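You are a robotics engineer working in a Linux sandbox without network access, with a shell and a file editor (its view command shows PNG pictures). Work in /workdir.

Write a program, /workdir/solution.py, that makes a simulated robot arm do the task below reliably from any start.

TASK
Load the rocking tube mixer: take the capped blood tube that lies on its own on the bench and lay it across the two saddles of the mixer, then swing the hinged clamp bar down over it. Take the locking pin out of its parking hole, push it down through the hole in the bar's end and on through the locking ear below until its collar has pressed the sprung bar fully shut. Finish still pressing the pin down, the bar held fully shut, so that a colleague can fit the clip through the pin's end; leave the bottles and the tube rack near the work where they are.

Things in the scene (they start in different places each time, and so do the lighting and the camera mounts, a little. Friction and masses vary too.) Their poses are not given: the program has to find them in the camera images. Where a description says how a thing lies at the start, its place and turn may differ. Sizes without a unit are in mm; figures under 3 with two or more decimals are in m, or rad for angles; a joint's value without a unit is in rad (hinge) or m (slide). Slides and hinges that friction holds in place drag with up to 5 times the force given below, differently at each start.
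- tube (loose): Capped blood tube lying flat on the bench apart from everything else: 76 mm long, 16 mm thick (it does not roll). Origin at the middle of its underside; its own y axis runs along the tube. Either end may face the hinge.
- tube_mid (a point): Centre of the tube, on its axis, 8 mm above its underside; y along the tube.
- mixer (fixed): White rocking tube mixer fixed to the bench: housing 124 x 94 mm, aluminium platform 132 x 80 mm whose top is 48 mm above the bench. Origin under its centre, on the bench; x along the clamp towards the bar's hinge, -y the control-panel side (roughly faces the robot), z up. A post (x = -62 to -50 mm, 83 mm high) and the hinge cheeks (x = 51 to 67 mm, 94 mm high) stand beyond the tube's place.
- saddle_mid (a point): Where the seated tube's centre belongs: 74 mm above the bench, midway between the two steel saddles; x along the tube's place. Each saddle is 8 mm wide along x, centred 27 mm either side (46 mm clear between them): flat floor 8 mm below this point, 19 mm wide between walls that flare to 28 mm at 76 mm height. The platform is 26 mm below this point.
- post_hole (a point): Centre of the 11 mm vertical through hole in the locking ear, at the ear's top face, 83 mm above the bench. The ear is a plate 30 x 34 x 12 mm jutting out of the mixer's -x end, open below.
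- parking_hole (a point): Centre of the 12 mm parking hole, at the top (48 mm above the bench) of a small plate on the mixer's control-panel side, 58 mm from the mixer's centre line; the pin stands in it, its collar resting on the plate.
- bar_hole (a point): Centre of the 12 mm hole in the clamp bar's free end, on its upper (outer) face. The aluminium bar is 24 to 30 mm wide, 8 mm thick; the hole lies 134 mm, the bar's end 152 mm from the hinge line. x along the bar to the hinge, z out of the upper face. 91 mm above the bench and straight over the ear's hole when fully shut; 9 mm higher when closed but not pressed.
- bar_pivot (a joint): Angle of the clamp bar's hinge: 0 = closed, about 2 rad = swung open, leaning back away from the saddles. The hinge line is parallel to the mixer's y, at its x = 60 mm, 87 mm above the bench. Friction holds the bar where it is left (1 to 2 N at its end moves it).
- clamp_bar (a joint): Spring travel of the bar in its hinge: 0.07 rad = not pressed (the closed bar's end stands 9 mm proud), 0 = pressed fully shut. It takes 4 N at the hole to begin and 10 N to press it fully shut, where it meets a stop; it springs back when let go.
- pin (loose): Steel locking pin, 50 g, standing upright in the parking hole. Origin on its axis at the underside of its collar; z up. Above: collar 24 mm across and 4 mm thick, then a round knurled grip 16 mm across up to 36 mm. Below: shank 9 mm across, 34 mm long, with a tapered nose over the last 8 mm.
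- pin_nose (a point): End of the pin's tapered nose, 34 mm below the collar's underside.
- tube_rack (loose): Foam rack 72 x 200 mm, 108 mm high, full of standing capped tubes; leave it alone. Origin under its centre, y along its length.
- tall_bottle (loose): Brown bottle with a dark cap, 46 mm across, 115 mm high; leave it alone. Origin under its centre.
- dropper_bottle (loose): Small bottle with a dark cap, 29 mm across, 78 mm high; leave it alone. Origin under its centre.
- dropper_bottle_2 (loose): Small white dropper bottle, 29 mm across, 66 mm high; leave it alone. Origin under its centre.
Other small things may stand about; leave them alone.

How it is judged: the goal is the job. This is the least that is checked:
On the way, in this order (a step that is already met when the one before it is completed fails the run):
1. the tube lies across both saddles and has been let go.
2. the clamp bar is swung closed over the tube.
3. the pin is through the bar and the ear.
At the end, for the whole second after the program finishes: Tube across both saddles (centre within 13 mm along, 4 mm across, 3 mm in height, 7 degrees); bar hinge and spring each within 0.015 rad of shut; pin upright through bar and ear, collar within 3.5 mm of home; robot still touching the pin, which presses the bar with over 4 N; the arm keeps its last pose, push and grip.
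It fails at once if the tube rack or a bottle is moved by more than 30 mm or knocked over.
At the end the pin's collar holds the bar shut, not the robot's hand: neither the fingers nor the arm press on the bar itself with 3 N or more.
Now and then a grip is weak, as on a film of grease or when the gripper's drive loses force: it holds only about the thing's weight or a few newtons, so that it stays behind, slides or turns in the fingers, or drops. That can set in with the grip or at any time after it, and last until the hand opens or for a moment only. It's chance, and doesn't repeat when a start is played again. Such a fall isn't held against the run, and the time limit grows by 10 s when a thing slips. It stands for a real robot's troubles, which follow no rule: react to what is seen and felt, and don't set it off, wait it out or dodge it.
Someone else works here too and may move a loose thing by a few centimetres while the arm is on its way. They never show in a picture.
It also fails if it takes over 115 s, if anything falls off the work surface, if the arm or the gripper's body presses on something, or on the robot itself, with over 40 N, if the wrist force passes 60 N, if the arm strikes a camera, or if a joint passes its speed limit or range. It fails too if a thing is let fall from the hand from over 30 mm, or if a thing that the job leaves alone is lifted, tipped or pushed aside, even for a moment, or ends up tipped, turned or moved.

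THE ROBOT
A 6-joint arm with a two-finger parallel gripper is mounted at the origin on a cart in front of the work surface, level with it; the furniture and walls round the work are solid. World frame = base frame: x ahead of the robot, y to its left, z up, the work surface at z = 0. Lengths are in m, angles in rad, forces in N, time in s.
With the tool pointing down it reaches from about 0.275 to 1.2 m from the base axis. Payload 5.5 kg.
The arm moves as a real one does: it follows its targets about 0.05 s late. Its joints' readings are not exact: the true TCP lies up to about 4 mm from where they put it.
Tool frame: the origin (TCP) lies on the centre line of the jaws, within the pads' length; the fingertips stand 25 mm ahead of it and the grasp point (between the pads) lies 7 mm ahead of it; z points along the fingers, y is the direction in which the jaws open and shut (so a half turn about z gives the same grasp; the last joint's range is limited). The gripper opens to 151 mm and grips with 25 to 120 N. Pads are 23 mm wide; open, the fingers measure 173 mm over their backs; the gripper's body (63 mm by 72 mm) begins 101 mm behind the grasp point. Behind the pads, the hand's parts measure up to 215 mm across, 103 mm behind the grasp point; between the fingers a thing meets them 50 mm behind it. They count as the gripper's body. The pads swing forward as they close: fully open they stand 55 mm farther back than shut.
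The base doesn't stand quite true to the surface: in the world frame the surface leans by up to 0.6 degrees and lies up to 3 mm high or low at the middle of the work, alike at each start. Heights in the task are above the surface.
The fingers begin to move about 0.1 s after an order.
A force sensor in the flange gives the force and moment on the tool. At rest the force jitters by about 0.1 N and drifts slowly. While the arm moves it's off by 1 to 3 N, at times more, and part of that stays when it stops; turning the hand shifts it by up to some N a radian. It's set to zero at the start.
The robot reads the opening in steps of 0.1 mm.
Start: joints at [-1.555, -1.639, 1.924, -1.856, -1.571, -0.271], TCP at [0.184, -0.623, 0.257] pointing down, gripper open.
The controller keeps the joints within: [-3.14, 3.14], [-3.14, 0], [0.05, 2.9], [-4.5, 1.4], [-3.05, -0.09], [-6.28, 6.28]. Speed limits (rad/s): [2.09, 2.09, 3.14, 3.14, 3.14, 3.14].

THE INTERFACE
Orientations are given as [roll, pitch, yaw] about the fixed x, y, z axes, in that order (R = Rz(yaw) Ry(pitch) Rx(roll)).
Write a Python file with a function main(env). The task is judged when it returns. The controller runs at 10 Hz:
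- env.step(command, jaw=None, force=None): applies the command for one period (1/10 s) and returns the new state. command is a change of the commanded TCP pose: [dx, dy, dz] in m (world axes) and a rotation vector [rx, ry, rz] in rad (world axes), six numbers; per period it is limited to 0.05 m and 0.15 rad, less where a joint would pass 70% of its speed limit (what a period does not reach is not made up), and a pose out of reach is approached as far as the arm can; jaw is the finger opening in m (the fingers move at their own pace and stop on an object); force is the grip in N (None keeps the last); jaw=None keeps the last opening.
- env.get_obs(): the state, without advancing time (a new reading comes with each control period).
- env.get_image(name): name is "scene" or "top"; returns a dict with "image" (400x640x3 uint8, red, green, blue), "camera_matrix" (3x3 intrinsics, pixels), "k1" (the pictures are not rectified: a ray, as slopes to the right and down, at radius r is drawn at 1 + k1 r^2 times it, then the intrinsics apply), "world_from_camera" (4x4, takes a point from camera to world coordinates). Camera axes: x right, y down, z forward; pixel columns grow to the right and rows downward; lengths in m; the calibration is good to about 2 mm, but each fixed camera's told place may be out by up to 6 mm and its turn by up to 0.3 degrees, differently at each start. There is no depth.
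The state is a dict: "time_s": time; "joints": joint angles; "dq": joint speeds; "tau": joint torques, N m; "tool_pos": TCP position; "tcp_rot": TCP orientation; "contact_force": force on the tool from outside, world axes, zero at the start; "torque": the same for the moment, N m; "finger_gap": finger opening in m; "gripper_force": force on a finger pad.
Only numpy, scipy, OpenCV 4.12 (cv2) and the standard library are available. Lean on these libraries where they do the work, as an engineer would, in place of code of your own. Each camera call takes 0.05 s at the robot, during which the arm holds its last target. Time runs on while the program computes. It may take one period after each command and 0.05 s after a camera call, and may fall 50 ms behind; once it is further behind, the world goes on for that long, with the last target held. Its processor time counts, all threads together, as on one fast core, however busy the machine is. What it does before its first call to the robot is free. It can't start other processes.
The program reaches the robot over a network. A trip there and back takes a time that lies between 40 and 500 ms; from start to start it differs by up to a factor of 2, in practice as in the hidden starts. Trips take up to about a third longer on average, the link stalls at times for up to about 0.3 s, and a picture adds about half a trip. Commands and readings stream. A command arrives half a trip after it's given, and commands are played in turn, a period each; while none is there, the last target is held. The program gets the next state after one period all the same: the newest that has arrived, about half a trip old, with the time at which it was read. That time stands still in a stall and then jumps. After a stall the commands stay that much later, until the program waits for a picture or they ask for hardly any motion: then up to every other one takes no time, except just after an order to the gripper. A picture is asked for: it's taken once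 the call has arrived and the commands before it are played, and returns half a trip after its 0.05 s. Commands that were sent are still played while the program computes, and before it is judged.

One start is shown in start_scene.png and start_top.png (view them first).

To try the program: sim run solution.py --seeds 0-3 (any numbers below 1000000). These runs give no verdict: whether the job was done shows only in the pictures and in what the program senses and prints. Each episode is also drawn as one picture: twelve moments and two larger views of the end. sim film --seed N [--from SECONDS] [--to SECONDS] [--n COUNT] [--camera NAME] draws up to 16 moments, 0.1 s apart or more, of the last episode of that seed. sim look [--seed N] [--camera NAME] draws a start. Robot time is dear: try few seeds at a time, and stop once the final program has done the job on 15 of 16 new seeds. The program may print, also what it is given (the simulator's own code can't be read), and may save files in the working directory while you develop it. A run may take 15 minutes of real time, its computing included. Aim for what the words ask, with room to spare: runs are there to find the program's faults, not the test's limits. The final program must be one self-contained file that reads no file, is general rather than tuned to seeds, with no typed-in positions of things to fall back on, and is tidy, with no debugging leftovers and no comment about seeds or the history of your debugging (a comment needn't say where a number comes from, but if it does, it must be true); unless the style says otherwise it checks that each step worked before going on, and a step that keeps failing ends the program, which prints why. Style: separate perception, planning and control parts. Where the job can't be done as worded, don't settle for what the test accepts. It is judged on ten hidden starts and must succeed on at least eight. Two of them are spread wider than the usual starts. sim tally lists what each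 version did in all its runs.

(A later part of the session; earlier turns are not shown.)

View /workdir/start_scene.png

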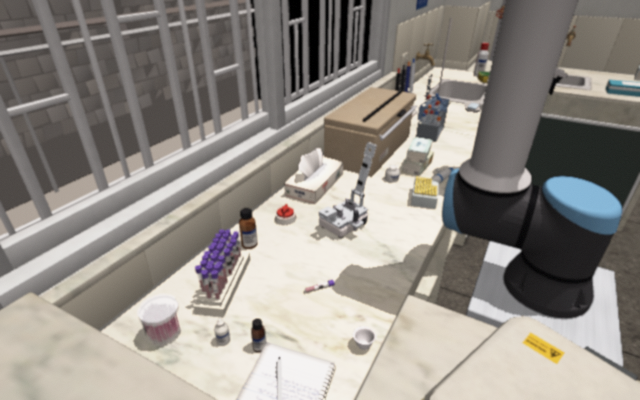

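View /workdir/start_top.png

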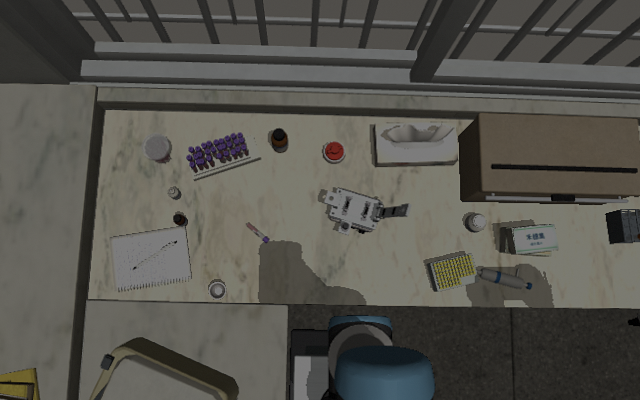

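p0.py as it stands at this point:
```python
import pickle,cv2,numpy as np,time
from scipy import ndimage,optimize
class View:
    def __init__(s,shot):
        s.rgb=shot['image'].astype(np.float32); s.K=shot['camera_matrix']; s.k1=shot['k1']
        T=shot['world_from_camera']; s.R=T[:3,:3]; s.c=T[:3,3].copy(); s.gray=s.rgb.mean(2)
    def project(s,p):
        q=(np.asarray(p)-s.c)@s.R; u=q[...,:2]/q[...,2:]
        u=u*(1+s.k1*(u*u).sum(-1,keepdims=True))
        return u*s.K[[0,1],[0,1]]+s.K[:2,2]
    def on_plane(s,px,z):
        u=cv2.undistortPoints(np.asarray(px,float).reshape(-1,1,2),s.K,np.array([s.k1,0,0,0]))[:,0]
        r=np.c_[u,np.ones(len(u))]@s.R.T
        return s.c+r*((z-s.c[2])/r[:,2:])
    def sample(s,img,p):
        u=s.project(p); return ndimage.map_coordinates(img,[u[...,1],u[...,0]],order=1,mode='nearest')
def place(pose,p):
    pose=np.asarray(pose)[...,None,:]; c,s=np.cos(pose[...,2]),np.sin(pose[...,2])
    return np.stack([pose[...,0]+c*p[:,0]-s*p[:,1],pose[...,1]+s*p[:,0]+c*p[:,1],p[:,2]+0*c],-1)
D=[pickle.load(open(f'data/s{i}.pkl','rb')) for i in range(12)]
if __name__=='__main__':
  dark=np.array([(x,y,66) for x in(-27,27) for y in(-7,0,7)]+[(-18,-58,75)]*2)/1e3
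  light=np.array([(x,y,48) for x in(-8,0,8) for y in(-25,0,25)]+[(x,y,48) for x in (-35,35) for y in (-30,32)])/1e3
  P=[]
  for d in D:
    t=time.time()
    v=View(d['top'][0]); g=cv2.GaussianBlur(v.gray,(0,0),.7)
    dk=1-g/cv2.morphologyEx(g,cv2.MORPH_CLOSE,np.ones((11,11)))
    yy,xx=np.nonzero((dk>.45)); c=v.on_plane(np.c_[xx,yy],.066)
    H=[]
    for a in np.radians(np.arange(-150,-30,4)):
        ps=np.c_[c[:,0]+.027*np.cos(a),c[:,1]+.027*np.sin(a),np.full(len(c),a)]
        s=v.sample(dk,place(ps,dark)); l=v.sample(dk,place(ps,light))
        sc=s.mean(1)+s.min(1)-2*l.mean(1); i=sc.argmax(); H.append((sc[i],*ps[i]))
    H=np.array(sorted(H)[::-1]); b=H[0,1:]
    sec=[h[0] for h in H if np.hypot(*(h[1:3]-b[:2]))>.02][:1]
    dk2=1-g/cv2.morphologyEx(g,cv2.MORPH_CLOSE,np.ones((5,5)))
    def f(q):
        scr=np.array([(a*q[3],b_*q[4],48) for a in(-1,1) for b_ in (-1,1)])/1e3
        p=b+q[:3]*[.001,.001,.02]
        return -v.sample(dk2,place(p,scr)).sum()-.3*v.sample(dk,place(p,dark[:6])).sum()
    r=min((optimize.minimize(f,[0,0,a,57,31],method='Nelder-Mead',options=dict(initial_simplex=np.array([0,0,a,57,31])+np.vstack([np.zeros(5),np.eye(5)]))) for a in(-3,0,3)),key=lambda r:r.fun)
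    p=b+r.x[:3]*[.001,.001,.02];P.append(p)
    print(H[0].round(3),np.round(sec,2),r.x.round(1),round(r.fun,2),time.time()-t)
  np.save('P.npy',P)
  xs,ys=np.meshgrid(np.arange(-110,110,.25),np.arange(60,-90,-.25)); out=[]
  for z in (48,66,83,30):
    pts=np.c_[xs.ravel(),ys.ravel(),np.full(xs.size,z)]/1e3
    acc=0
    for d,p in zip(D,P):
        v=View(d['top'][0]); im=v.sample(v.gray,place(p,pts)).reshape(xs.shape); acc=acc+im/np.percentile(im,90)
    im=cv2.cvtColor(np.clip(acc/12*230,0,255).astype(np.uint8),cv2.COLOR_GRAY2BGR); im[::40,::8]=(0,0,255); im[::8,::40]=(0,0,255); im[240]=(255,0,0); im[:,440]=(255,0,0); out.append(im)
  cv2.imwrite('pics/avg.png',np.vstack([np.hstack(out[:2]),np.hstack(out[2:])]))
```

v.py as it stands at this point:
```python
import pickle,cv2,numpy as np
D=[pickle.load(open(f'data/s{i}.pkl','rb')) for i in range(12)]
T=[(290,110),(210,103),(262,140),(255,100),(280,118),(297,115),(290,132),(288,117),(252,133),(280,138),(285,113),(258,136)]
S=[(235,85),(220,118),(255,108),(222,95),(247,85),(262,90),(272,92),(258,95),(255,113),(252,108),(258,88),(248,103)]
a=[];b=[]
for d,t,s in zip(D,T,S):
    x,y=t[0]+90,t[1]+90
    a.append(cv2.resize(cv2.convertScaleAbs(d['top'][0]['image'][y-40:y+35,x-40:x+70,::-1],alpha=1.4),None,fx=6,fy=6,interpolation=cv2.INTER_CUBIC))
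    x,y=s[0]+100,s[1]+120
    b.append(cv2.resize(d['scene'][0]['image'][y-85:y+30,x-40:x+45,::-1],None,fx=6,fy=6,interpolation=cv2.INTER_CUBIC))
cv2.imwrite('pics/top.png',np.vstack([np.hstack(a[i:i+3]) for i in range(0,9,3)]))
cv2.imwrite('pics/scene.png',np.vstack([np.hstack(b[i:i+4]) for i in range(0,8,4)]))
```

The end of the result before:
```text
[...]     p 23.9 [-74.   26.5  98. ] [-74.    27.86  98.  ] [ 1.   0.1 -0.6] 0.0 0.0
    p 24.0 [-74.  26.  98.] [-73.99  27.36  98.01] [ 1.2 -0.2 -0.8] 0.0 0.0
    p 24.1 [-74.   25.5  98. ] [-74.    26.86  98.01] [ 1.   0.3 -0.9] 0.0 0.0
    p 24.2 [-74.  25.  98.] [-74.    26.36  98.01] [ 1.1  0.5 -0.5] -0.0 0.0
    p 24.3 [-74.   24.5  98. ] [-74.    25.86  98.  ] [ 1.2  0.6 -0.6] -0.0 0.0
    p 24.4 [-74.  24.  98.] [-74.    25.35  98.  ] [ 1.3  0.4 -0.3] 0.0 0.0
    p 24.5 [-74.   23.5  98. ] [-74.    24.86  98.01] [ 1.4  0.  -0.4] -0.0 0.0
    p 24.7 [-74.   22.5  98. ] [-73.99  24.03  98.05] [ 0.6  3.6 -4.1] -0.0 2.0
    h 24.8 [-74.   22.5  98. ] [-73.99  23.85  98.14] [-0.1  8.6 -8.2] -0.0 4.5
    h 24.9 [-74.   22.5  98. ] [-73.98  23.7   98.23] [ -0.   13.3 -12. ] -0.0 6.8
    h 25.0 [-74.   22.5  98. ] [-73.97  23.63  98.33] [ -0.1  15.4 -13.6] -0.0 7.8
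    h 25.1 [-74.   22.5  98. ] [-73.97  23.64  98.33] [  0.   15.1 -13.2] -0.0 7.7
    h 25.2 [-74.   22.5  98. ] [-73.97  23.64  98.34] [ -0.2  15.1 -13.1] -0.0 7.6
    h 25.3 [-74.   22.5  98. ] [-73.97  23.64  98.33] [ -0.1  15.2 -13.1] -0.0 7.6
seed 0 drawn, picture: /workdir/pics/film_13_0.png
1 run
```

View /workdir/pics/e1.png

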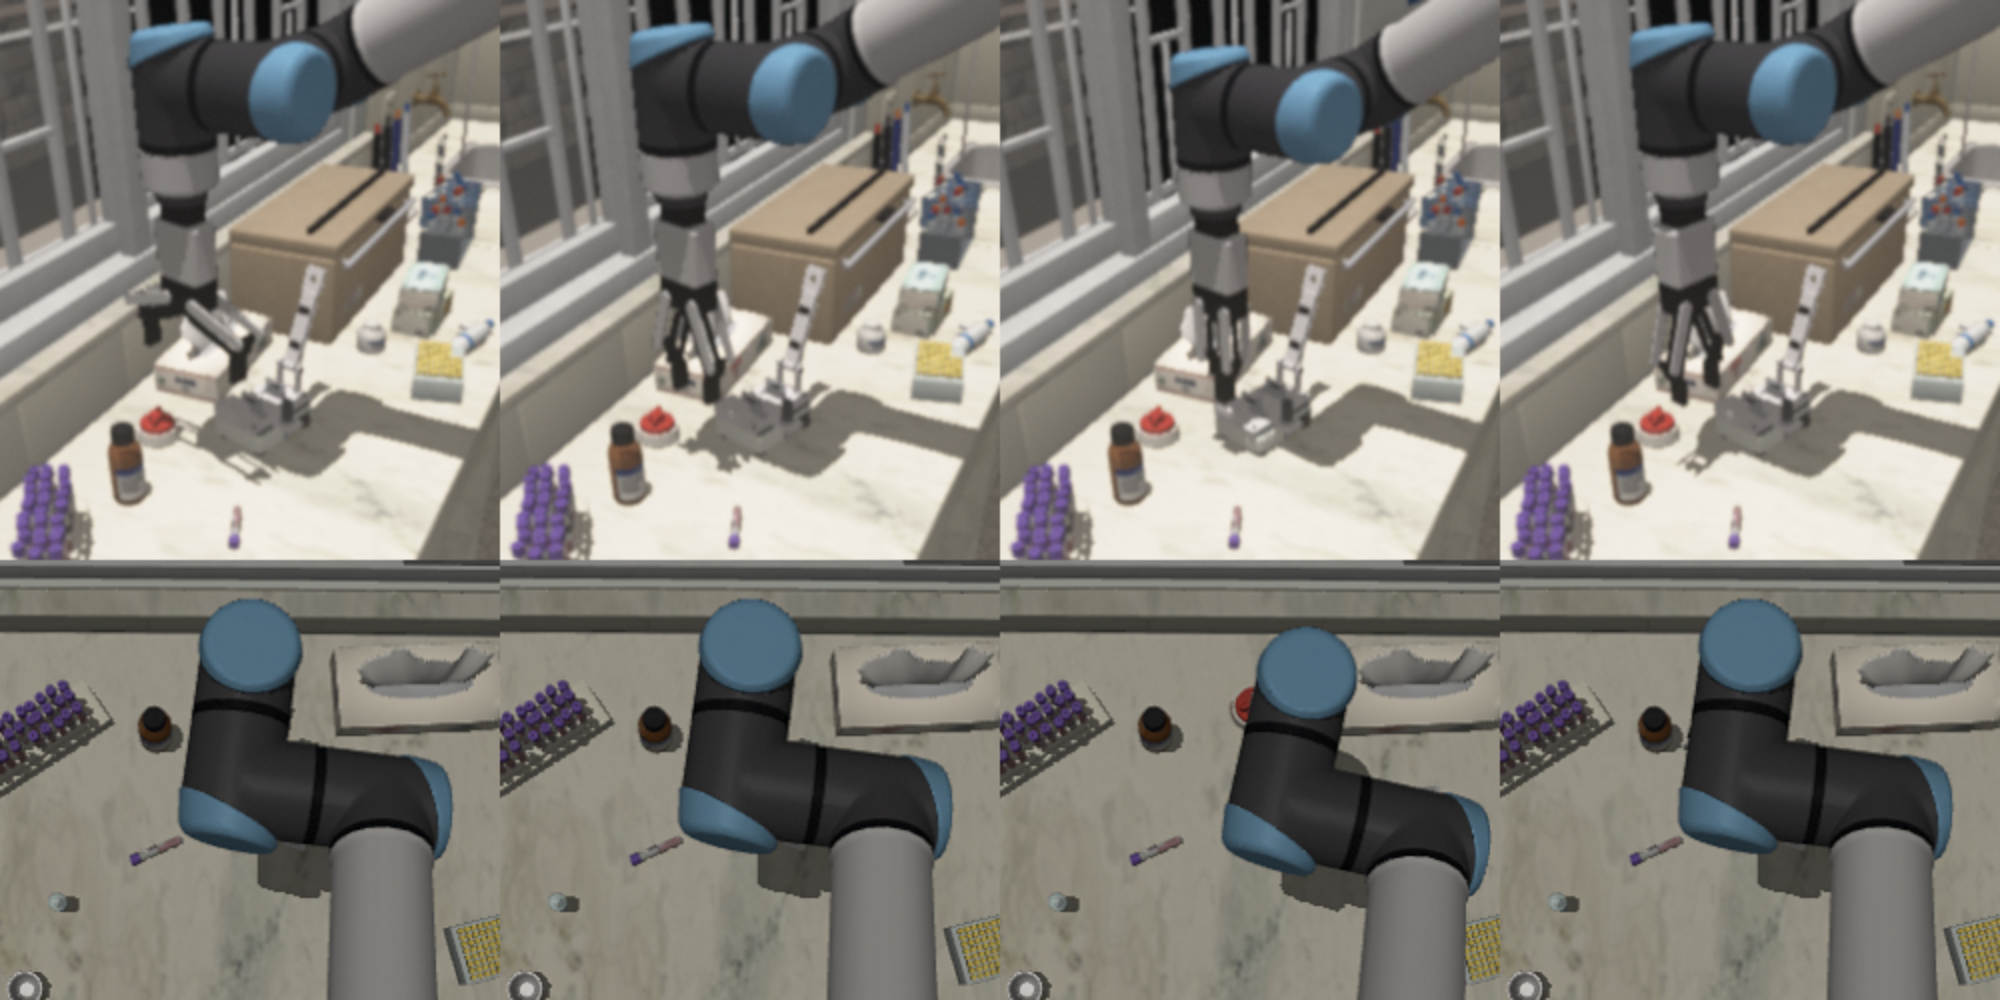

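```bash
cd /workdir; cat > p1.py <<'E'
from p0 import *
rows=[]
for d in D:
    v=View(d['top'][0]); s=View(d['scene'][0])
    def ch(v):
        L=np.log(cv2.GaussianBlur(v.rgb,(0,0),.6)+10); 
        bg=np.log(cv2.medianBlur(v.rgb.astype(np.uint8),31)+10.)
        L=L-bg
        return L[...,2]-L[...,1],L[...,0]-L[...,1]
    b,r=ch(v)
    n,lab,st,c=cv2.connectedComponentsWithStats(((b>.3)&(r>.08)).astype(np.uint8))
    w=v.on_plane(c,.008)
    best=[i for i in range(1,n) if 10<st[i,4]<70 and w[i,0]<.64]
    print([(w[i].round(3),st[i,4]) for i in best])
    i=min(best,key=lambda i:w[i,0]); row=[]
    for u in (v,s):
        x,y=u.project(w[i]).astype(int); b,r=ch(u); sl=np.s_[y-36:y+36,x-36:x+36]
        row+=[u.rgb[sl][...,::-1],np.dstack([b[sl],0*b[sl],r[sl]])*600]
    rows.append(cv2.resize(np.clip(np.hstack(row),0,255).astype(np.uint8),None,fx=3.4,fy=3.4,interpolation=cv2.INTER_CUBIC))
cv2.imwrite('pics/t.png',np.hstack([np.vstack(rows[:6]),np.vstack(rows[6:])]))
E
python3 p1.py
```

View /workdir/pics/t.png

```text
[(array([0.502, 0.225, 0.008]), np.int32(23))]
[(array([0.376, 0.359, 0.008]), np.int32(23))]
[(array([0.445, 0.36 , 0.008]), np.int32(24))]
[(array([0.495, 0.195, 0.008]), np.int32(20))]
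[(array([0.501, 0.329, 0.008]), np.int32(23))]
[(array([0.471, 0.286, 0.008]), np.int32(23)), (array([0.059, 0.854, 0.008]), np.int32(16))]
Traceback (most recent call last):
  File "/workdir/p1.py", line 19, in <module>
    rows.append(cv2.resize(np.clip(np.hstack(row),0,255).astype(np.uint8),None,fx=3.4,fy=3.4,interpolation=cv2.INTER_CUBIC))
                                   ~~~~~~~~~^^^^^
ValueError: all the input array dimensions except for the concatenation axis must match exactly, but along dimension 0, the array at index 0 has size 45 and the array at index 2 has size 0
```

```text
The path /workdir/pics/t.png does not exist. Please provide a valid path.
```

```bash
cd /workdir; sed -i 's/and w\[i,0\]<.64/and .3<w[i,0]<.64/' p1.py; python3 p1.py
```

View /workdir/pics/t.png

```text
[(array([0.502, 0.225, 0.008]), np.int32(23))]
[(array([0.376, 0.359, 0.008]), np.int32(23))]
[(array([0.445, 0.36 , 0.008]), np.int32(24))]
[(array([0.495, 0.195, 0.008]), np.int32(20))]
[(array([0.501, 0.329, 0.008]), np.int32(23))]
[(array([0.471, 0.286, 0.008]), np.int32(23))]
[(array([0.619, 0.276, 0.008]), np.int32(15))]
[(array([0.528, 0.286, 0.008]), np.int32(25))]
[(array([0.388, 0.243, 0.008]), np.int32(24))]
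[(array([0.386, 0.356, 0.008]), np.int32(22))]
[(array([0.405, 0.181, 0.008]), np.int32(22))]
[(array([0.401, 0.334, 0.008]), np.int32(25))]
```

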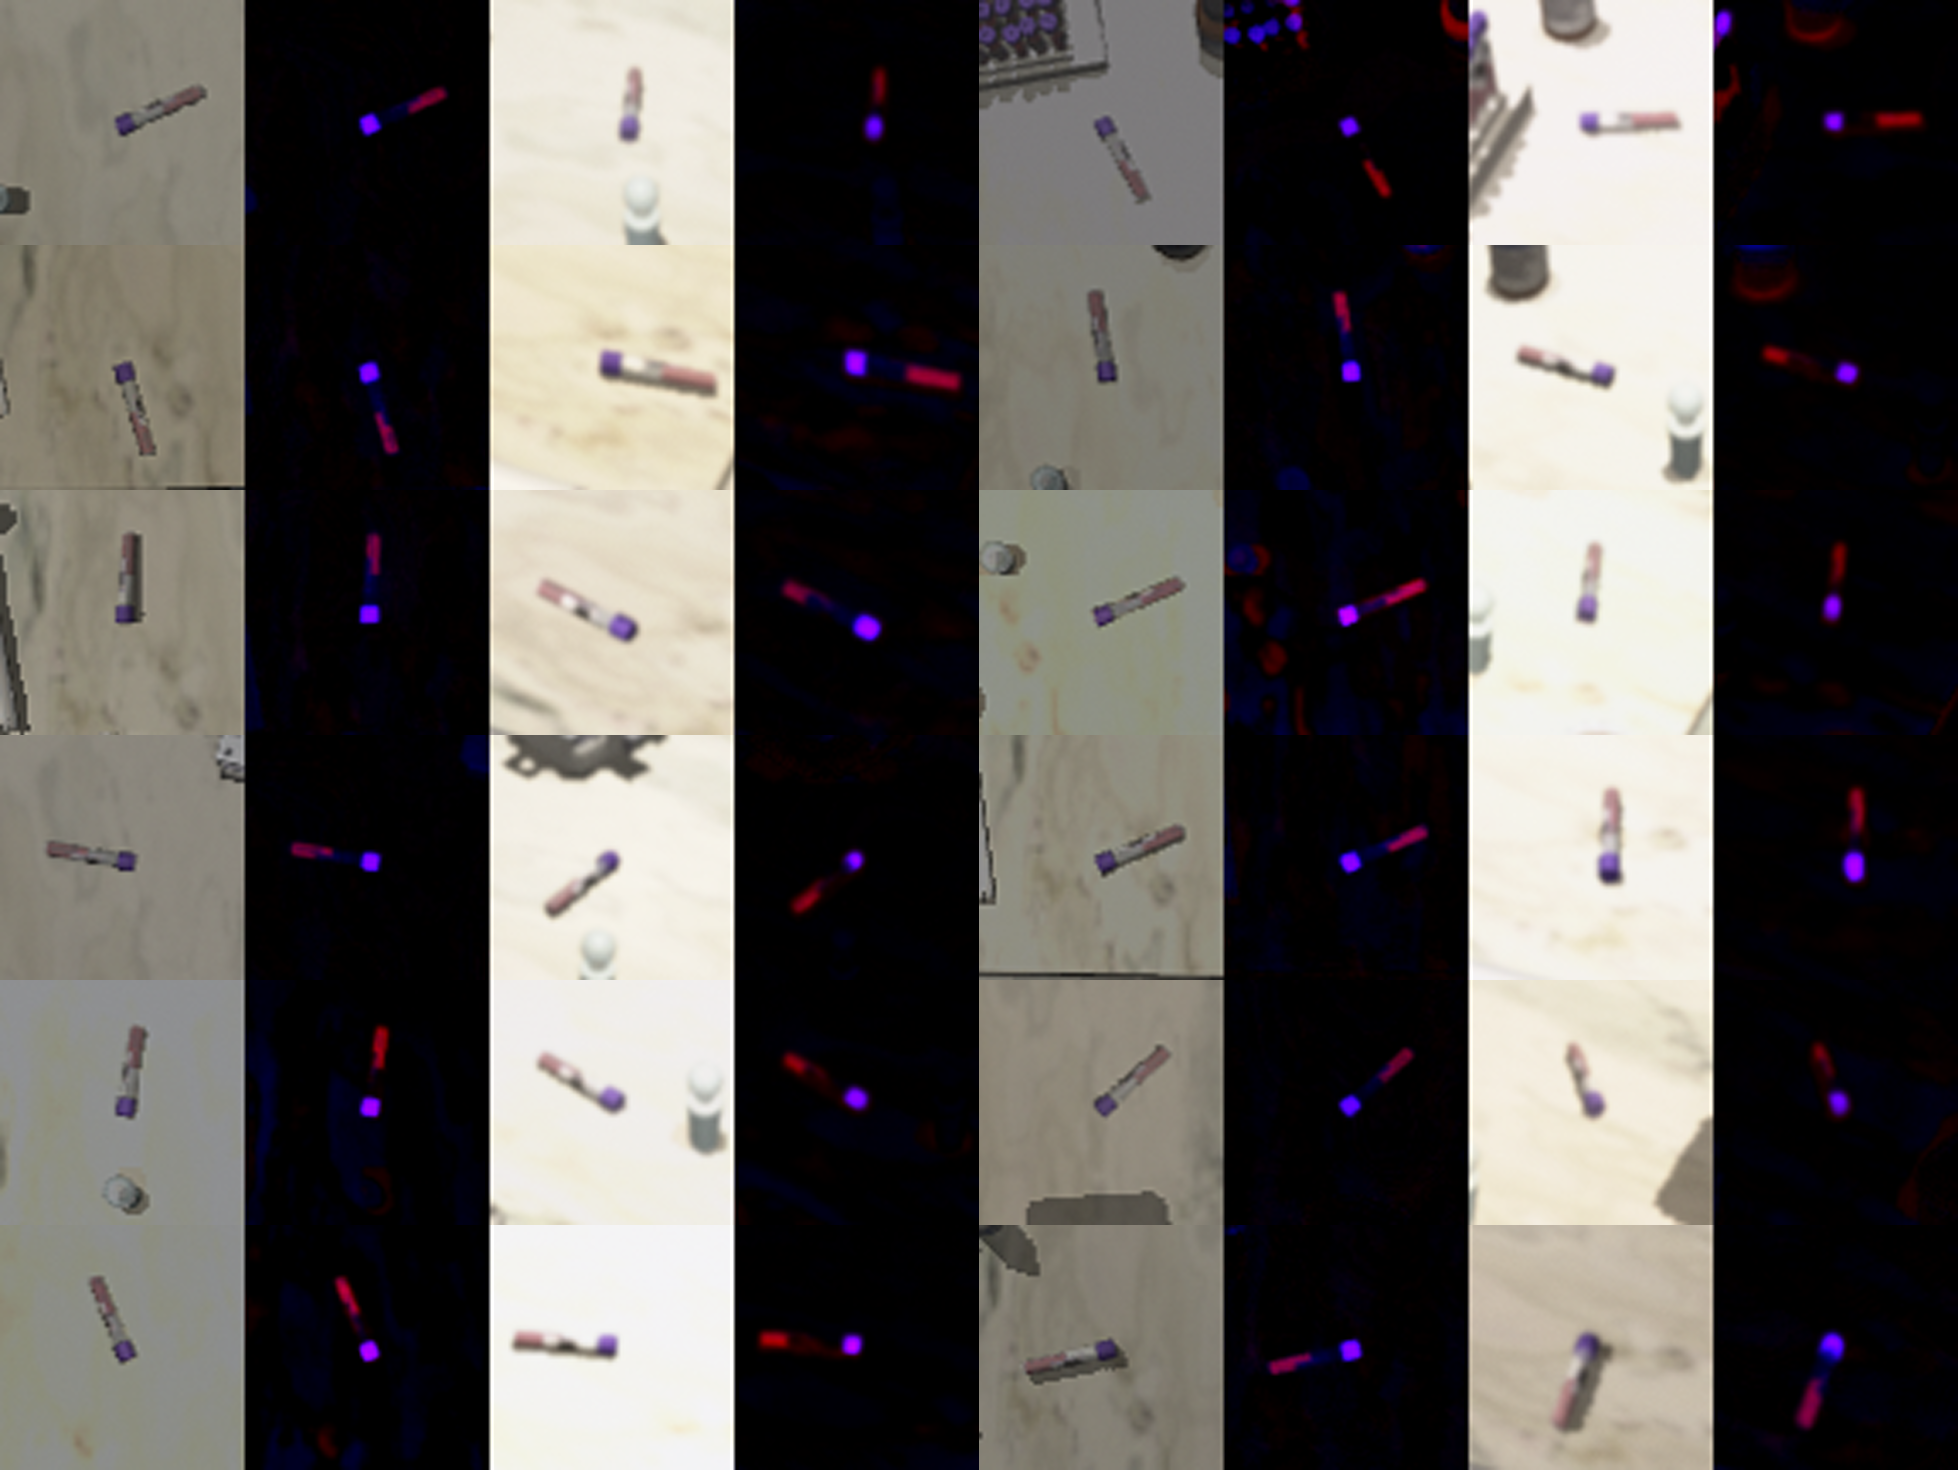

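```bash
cd /workdir; mkdir -p src; cat > src/a_head.py <<'E'
"""Load the rocking tube mixer: lay the tube in, swing the bar shut, press the pin home.

The cameras give the mixer's turn and rough place; three touches on its locking ear then tie
the mixer and both cameras to the arm's own coordinates. The file has four parts: perception
(pictures to poses), planning (poses to tool poses), control (motion and touch), and the job.
"""
from dataclasses import dataclass

import cv2
import numpy as np
from scipy import ndimage, optimize
from scipy.spatial.transform import Rotation, Slerp

MM = 1e-3
UP = np.array([0.0, 0.0, 1.0])

# The mixer, in its own frame.
SADDLE_MID = np.array([0, 0, 74]) * MM
POST_HOLE = np.array([-74, 0, 83]) * MM
PIN_HOME = np.array([-74, 0, 91]) * MM
PARKING_HOLE = np.array([-15, -58, 48]) * MM
HINGE = np.array([60, 0, 87]) * MM
EAR_END_X = -88 * MM
EAR_HALF_WIDTH = 17 * MM
BAR_LENGTH = 152 * MM
BAR_HALF_THICKNESS = 4 * MM
BAR_PROUD = 9 * MM

# The loose things.
TUBE_RADIUS = 8 * MM
CAP_TO_TUBE_MID = 31 * MM
PIN_SHANK = 34 * MM
PIN_COLLAR = 4 * MM
PIN_TOP = 36 * MM

# The hand.
FINGERTIP = 25 * MM
PAD_HALF_WIDTH = 11.5 * MM
FINGER_THICKNESS = 7.5 * MM
FINGER_LINK = 80 * MM


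class StepFailed(Exception):
    """A step of the job could not be done; the text says why."""


def unit(vector):
    return vector / np.linalg.norm(vector)


def grid(xs, ys, zs):
    """All combinations of the coordinates, given in mm, as points in m."""
    return np.array([(x, y, z) for x in xs for y in ys for z in zs]) * MM


@dataclass
class Frame:
    """An upright frame; origin and yaw may be arrays, to place points in many frames at once."""
    origin: np.ndarray
    yaw: float

    def turn(self, local):
        x, y, z = np.moveaxis(np.asarray(local, float), -1, 0)
        c, s = np.cos(self.yaw), np.sin(self.yaw)
        return np.stack(np.broadcast_arrays(c * x - s * y, s * x + c * y, z), -1)

    def world(self, local):
        return self.origin + self.turn(local)

    def local(self, world):
        return Frame(self.origin, -self.yaw).turn(world - self.origin)


def on_bar(angle, radius, out, across=0.0):
    """Mixer-frame point `radius` along the bar and `out` from its mid-plane to its upper face."""
    c, s = np.cos(angle), np.sin(angle)
    return HINGE + [out * s - radius * c, across, radius * s + out * c]


E
cat > src/b_perc.py <<'E'
# ------------------------------------------------------------------------------- perception

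SADDLE_FLOORS = grid((-27, 27), (-7, 0, 7), (66,))
SCREWS = grid((-57, 57), (-32, 32), (48,))
BARE_PLATFORM = np.vstack([grid((-8, 0, 8), (-25, 0, 25), (48,)),
                           grid((-38, 38), (-32, 33), (48,))])
PARKED_GRIP = PARKING_HOLE + grid((0,), (0,), (24, 32))


class View:
    """One picture and its camera model; `shift` corrects the camera's told place."""

    def __init__(self, shot, shift):
        self.rgb = shot["image"]
        self.matrix = np.asarray(shot["camera_matrix"], float)
        self.k1 = shot["k1"]
        self.axes = shot["world_from_camera"][:3, :3]
        self.centre = shot["world_from_camera"][:3, 3] + shift
        self.smooth = cv2.GaussianBlur(self.rgb.astype(np.float32), (0, 0), 0.65)
        self.grey = self.smooth.mean(2)

    def project(self, points):
        seen = (points - self.centre) @ self.axes
        slopes = seen[..., :2] / seen[..., 2:]
        slopes = slopes * (1 + self.k1 * (slopes ** 2).sum(-1, keepdims=True))
        return slopes * self.matrix.diagonal()[:2] + self.matrix[:2, 2]

    def at_height(self, pixels, z):
        """Where the rays through the pixels meet the level z."""
        slopes = cv2.undistortPoints(np.asarray(pixels, float).reshape(-1, 1, 2), self.matrix,
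                                     np.array([self.k1, 0, 0, 0]))[:, 0]
        rays = np.c_[slopes, np.ones(len(slopes))] @ self.axes.T
        return self.centre + rays * ((z - self.centre[2]) / rays[:, 2])[:, None]

    def sample(self, layer, points):
        pixels = self.project(points)
        return ndimage.map_coordinates(layer, [pixels[..., 1], pixels[..., 0]], order=1)

    def darkness(self, size):
        """Contrast, 0 to 1, of dark marks narrower than `size` pixels."""
        around = cv2.morphologyEx(self.grey, cv2.MORPH_CLOSE, np.ones((size, size), np.uint8))
        return (around - self.grey) / (around + 5)

    def tints(self):
        """How much more purple, and how much redder, each pixel is than its surroundings."""
        ratio = np.log((self.smooth + 10) / (cv2.medianBlur(self.rgb, 31) + np.float32(10)))
        red, blue = ratio[..., 0] - ratio[..., 1], ratio[..., 2] - ratio[..., 1]
        purple = np.where((red > 0.02) & (blue > red), blue, 0)
        return purple, np.clip(red - 0.5 * np.abs(blue), 0, 0.2)


def blobs(layer, level, smallest, largest):
    """Weighted centres (column, row) of the patches above `level` with an area in the range."""
    count, labels, stats, _ = cv2.connectedComponentsWithStats((layer > level).astype(np.uint8))
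    keep = [i for i in range(1, count) if smallest <= stats[i, cv2.CC_STAT_AREA] <= largest]
    return np.reshape(ndimage.center_of_mass(layer, labels, keep), (-1, 2))[:, ::-1]


def climb(score, start, steps):
    """The nearby maximum of `score`: its place and value."""
    simplex = np.vstack([np.zeros(len(steps)), np.eye(len(steps))])
    result = optimize.minimize(lambda u: -score(start + u * steps), simplex[0],
                               method="Nelder-Mead",
                               options=dict(initial_simplex=simplex, xatol=0.03, fatol=1e-3))
    return start + result.x * steps, -result.fun


def within_reach(points):
    return (points[:, 0] > 0.2) & (np.hypot(points[:, 0], points[:, 1]) < 1.0)


def find_mixer(top):
    """The mixer's frame, from its dark saddle floors, its screws and the parked pin."""
    marks, dots = top.darkness(11), top.darkness(5)
    ridges = (marks > 0.35) & (marks >= ndimage.maximum_filter(marks, 3) - 0.04)
    spots = top.at_height(np.argwhere(ridges)[:, ::-1], SADDLE_FLOORS[0, 2])
    spots = spots[within_reach(spots)]
    dark_points = np.vstack([SADDLE_FLOORS, PARKED_GRIP])
    guesses = []
    for yaw in np.radians(np.arange(-170, -9, 4)):
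        origins = spots - Frame(0, yaw).turn(SADDLE_FLOORS[1])
        origins = origins[top.sample(marks, Frame(origins, yaw).world(SADDLE_FLOORS[4])) > 0.3]
        frames = Frame(origins[:, None], yaw)
        dark = top.sample(marks, frames.world(dark_points))
        bare = top.sample(marks, frames.world(BARE_PLATFORM))
        guesses.append(np.c_[dark.mean(1) + dark.min(1) - 2 * bare.mean(1), origins[:, :2],
                             np.full(len(origins), yaw)])
    guesses = np.vstack(guesses)

    def fit(pose):
        frame = Frame(np.r_[pose[:2], 0], pose[2])
        return (top.sample(dots, frame.world(SCREWS)).sum()
                + 2 * top.sample(marks, frame.world(dark_points)).mean()
                - 6 * top.sample(dots, frame.world(BARE_PLATFORM[:9])).mean())

    fits = [climb(fit, guess[1:], np.array([MM, MM, 0.02]))
            for guess in guesses[np.argsort(-guesses[:, 0])[:12]]]
    pose, quality = max(fits, key=lambda found: found[1], default=(None, 0))
    #D print('mixer', pose, [round(f[1],2) for f in fits])
    if quality < 1.6:
        raise StepFailed("the mixer, with its pin parked, is not to be seen")
    return Frame(np.r_[pose[:2], 0], pose[2])


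def bar_pads(angle, offsets=(0,)):
    """Mixer-frame points on the two black pads under the bar, or `offsets` mm along from them."""
    return np.array([on_bar(angle, (radius + offset) * MM, -5 * MM, across * MM)
                     for radius in (33, 87) for offset in offsets for across in (-7, 0, 7)])


def find_bar_angle(top, mixer):
    """The angle of the open bar from the level."""
    marks = top.darkness(7)

    def fit(angle):
        return (top.sample(marks, mixer.world(bar_pads(angle))).mean()
                - top.sample(marks, mixer.world(bar_pads(angle, (-14, 14)))).mean())

    return max(np.arange(1.6, 2.5, 0.01), key=fit)


def align_side_view(side, mixer, bar_angle):
    """The shift of the side camera that makes it see the mixer where the top camera does."""
    marks = side.darkness(11)
    across = side.axes[:, 0] * 5 * MM
    grip = mixer.world(PARKED_GRIP)
    dark = np.vstack([mixer.world(bar_pads(bar_angle)), grip - across, grip + across])
    light = mixer.world(bar_pads(bar_angle, (-12, 12)))
    steps = np.arange(-28, 28, 0.7)
    shifts = (grid(steps, steps, (0,)) @ side.axes.T)[:, None]
    fit = side.sample(marks, dark - shifts).mean(1) - side.sample(marks, light - shifts).mean(1)
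    return shifts[fit.argmax(), 0]


@dataclass
class Lying:
    """A lying tube or pin: its origin, and its axis (to the tube's cap, to the pin's grip)."""
    origin: np.ndarray
    axis: np.ndarray


def tube_marks(view, z, near=None):
    """Pixels of the lone tube's purple cap and red end, taking it to lie at about level z."""
    purple, red = view.tints()
    pixels = blobs(purple, 0.25, 7, 110)
    if not len(pixels):
        return None
    caps = view.at_height(pixels, z)
    yaws = np.radians(np.arange(0, 360, 3))
    frames = Frame(caps[:, None, None], yaws[:, None])
    end = view.sample(red, frames.world(grid((46, 52, 58, 63), (-2, 2), (0,))))
    flanks = view.sample(red + purple, frames.world(grid(range(0, 70, 10), (-17, 17), (0,))))
    label = view.sample(purple, frames.world(grid((20, 28, 36), (0,), (0,))))
    fit = end.mean(2) - flanks.mean(2) - 0.3 * label.mean(2)
    fit[~within_reach(caps)] = 0
    if near is not None:
        fit[np.linalg.norm(caps - near, axis=1) > 25 * MM] = 0
    cap, turn = np.unravel_index(fit.argmax(), fit.shape)
    #D print('tube fit', np.sort(fit.max(1))[::-1][:3].round(3))
    if fit[cap, turn] < 0.035:
        return None
    patch = Frame(caps[cap], yaws[turn]).world(grid(range(42, 72), range(-9, 10), (0,)))
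    red_end = np.average(patch, axis=0, weights=view.sample(red, patch) ** 2)
    return np.array([pixels[cap], view.project(red_end)])


def level_of(pixel, top, side, side_layer, levels):
    """The level on the top camera's ray at which the side camera sees the mark, or None."""
    strength = side.sample(side_layer, top.at_height(pixel, levels))
    if strength.max() < 0.08:
        return None
    runs, _ = ndimage.label(strength > 0.5 * strength.max())
    return np.average(levels, weights=strength * (runs == runs[strength.argmax()]))


def over_mixer(mixer, point):
    return np.all(np.abs(mixer.local(point)[:2]) < np.array([125, 110]) * MM)


def find_tube(top, side, mixer):
    """The lone tube, on the bench or on the mixer, or None."""
    bench = mixer.origin[2] + TUBE_RADIUS
    marks = tube_marks(top, bench)
    if marks is None:
        return None
    cap, end = top.at_height(marks, bench)
    if over_mixer(mixer, (cap + end) / 2):
        levels = bench + np.arange(-10, 100) * MM
        seen = [level_of(pixel, top, side, layer, levels)
                for pixel, layer in zip(marks, side.tints())]
        #D print('levels', seen)
        known = [max(level, bench) for level in seen if level is not None]
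        if not known:
            return None
        cap, end = top.at_height(marks, np.array([known[0], known[-1]]))
    axis = unit(cap - end)
    return Lying(cap - CAP_TO_TUBE_MID * axis, axis)


E
cat > build.sh <<'E'
cat src/[a-e]_*.py | grep -v '^ *#D ' > solution.py
cat src/[a-e]_*.py | sed 's/#D //' > dbg.py
E
sh build.sh; cat > t1.py <<'E'
from dbg import *
import pickle,time
np.set_printoptions(precision=4,suppress=True)
for i in range(12):
    d=pickle.load(open(f'data/s{i}.pkl','rb')); t=time.process_time(); print('---',i)
    top=View(d['top'][0],0); side=View(d['scene'][0],0)
    m=find_mixer(top); a=find_bar_angle(top,m); sh=align_side_view(side,m,a); side=View(d['scene'][0],sh)
    tb=find_tube(top,side,m); mk=tube_marks(side,.008)
    print(round(a,2),sh*1e3,tb,(side.at_height(mk,.008)-top.at_height(tube_marks(top,.008),.008)).ravel().round(4)*1e3,round(time.process_time()-t,2))
E
python3 t1.py | sed 's/np.float..//g'
```

```text
--- 0
mixer [ 0.5818 -0.0265 -1.8432] [(2.85), (2.85), (2.85), (2.85), (2.25), (2.85), (2.25), (2.25), (2.85), (2.25), (2.85), (1.99)]
tube fit [0.127 0.002 0.002]
tube fit [0.114 0.043 0.019]
tube fit [0.127 0.002 0.002]
2.02 [10.761   3.3421  3.2744] Lying(origin=array([0.5143, 0.1965, 0.008 ]), axis=array([-0.4004,  0.9163,  0.    ])) [ 3.8 -3.8  0.   2.6 -2.7  0. ] 0.29
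--- 1
mixer [ 0.5724  0.1611 -1.2399] [(2.52), (2.53), (2.52), (2.53), (2.53), (2.23), (2.0), (2.52), (2.23), (2.23), (2.2), (2.21)]
tube fit [0.105 0.103 0.081]
tube fit [ 0.184 -0.01 ]
tube fit [0.105 0.103 0.081]
1.99 [-4.8067 -1.4144 -1.8207] Lying(origin=array([0.3462, 0.3502, 0.008 ]), axis=array([0.9608, 0.2772, 0.    ])) [ 0.8 -4.5  0.   1.7 -3.   0. ] 0.27
--- 2
mixer [ 0.4792  0.0381 -1.9004] [(2.56), (2.56), (1.92), (2.56), (1.99), (2.56), (2.56), (2.56), (1.99), (1.81), (1.99), (1.99)]
tube fit [0.096 0.    0.   ]
tube fit [ 0.093  0.042 -0.017]
tube fit [0.096 0.    0.   ]
1.96 [ 6.4397 -3.0751  8.7729] Lying(origin=array([0.4764, 0.3576, 0.008 ]), axis=array([-0.9969,  0.0788,  0.    ])) [ 1.6 -3.6  0.   5.3 -2.6  0. ] 0.28
--- 3
mixer [ 0.5959  0.0449 -1.8198] [(2.67), (2.67), (2.67), (2.67), (1.98), (2.2), (1.97), (2.2), (2.19), (2.19), (1.02), (0.95)]
tube fit [0.087 0.001 0.   ]
tube fit [0.162]
tube fit [0.087 0.001 0.   ]
2.01 [-2.8386 -2.0741  0.6167] Lying(origin=array([0.5015, 0.2252, 0.008 ]), axis=array([-0.1887, -0.982 ,  0.    ])) [ 1.2 -1.8  0.  -0.  -0.8 -0. ] 0.27
--- 4
mixer [ 0.5596 -0.0304 -1.8805] [(2.52), (2.52), (2.51), (2.52), (2.52), (2.4), (1.93), (2.52), (2.52), (2.52), (1.93), (1.93)]
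tube fit [0.19  0.056 0.002]
tube fit [0.144 0.074 0.048]
tube fit [0.19  0.056 0.002]
1.92 [-4.6141 -0.3246 -2.9146] Lying(origin=array([0.5317, 0.3239, 0.008 ]), axis=array([-0.9864,  0.1643,  0.    ])) [ 0.8 -2.2  0.   3.6 -0.9  0. ] 0.27
--- 5
mixer [ 0.5475 -0.0674 -1.6631] [(2.47), (2.4), (2.4), (2.4), (2.4), (2.47), (2.4), (2.47), (2.47), (2.47), (2.4), (2.4)]
tube fit [0.168 0.003 0.   ]
tube fit [ 0.177  0.022 -0.059]
tube fit [0.168 0.003 0.   ]
2.1 [-16.1207  -5.4308  -5.7062] Lying(origin=array([0.4994, 0.2978, 0.008 ]), axis=array([-0.9303, -0.3668,  0.    ])) [-12.3  -2.5   0.  -11.3  -0.9   0. ] 0.26
--- 6
mixer [ 0.5012 -0.0565 -1.2019] [(2.16), (2.16), (2.16), (2.16), (2.16), (2.16), (2.04), (2.16), (2.16), (2.16), (1.87), (2.05)]
tube fit [0.176 0.072 0.039]
tube fit [0.189 0.045 0.042]
tube fit [0.176 0.072 0.039]
1.99 [-3.8708 -1.6257 -0.7098] Lying(origin=array([0.5929, 0.2612, 0.008 ]), axis=array([0.8618, 0.5072, 0.    ])) [ 2.3 -3.6 -0.   3.  -1.6  0. ] 0.26
--- 7
mixer [ 0.5393 -0.062  -1.9311] [(2.85), (2.85), (2.85), (2.85), (2.85), (2.85), (2.3), (2.5), (2.85), (2.5), (2.85), (2.84)]
tube fit [0.151 0.004 0.   ]
tube fit [ 0.158  0.026 -0.039]
tube fit [0.151 0.004 0.   ]
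1.99 [8.2122 0.9228 5.5397] Lying(origin=array([0.5593, 0.2899, 0.008 ]), axis=array([-0.9893, -0.1457,  0.    ])) [ 4.6 -2.6  0.   5.5 -1.8 -0. ] 0.25
--- 8
mixer [ 0.5059  0.0461 -1.3614] [(2.71), (2.71), (1.99), (2.71), (2.71), (2.71), (2.71), (2.0), (1.88), (2.0), (2.71), (2.36)]
tube fit [0.164 0.008 0.007]
tube fit [ 0.136  0.039 -0.02 ]
tube fit [0.164 0.008 0.007]
1.97 [-6.5488 -1.3713 -3.5444] Lying(origin=array([0.399 , 0.2135, 0.008 ]), axis=array([-0.3586,  0.9335,  0.    ])) [-0.4 -2.1  0.  -0.5 -0.5  0. ] 0.25
--- 9
mixer [ 0.5041 -0.002  -1.6381] [(2.71), (2.71), (2.71), (2.19), (2.71), (2.51), (2.71), (2.71), (2.51), (1.94), (2.19), (2.19)]
tube fit [0.127 0.002 0.   ]
tube fit [0.149]
tube fit [0.127 0.002 0.   ]
2.02 [10.4489  2.4669  4.3584] Lying(origin=array([0.3978, 0.3277, 0.008 ]), axis=array([-0.3894,  0.9211,  0.    ])) [ 1.6 -1.5  0.   1.8 -2.3  0. ] 0.28
--- 10
mixer [ 0.5483 -0.0564 -1.2398] [(2.5), (2.5), (2.5), (1.85), (2.03), (2.5), (2.5), (2.5), (1.84), (2.04), (2.5), (1.84)]
tube fit [0.107 0.    0.   ]
tube fit [ 0.109  0.085 -0.055]
tube fit [0.107 0.    0.   ]
2.13 [ 0.5997  0.361  -0.0089] Lying(origin=array([0.4254, 0.157 , 0.008 ]), axis=array([-0.648 ,  0.7617,  0.    ])) [ 0.8 -1.3  0.   1.7 -2.1  0. ] 0.24
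--- 11
mixer [ 0.5095  0.0445 -1.9372] [(2.16), (1.84), (2.16), (2.16), (1.74), (1.62), (1.84), (2.16), (2.16), (1.0), (1.04), (1.74)]
tube fit [0.128 0.005 0.002]
tube fit [ 0.129  0.051 -0.006]
tube fit [0.128 0.005 0.002]
1.92 [-4.8299 -1.4905 -1.6941] Lying(origin=array([0.394 , 0.3651, 0.008 ]), axis=array([ 0.2266, -0.974 ,  0.    ])) [-0.1 -3.6  0.  -0.8 -2.5  0. ] 0.27
```

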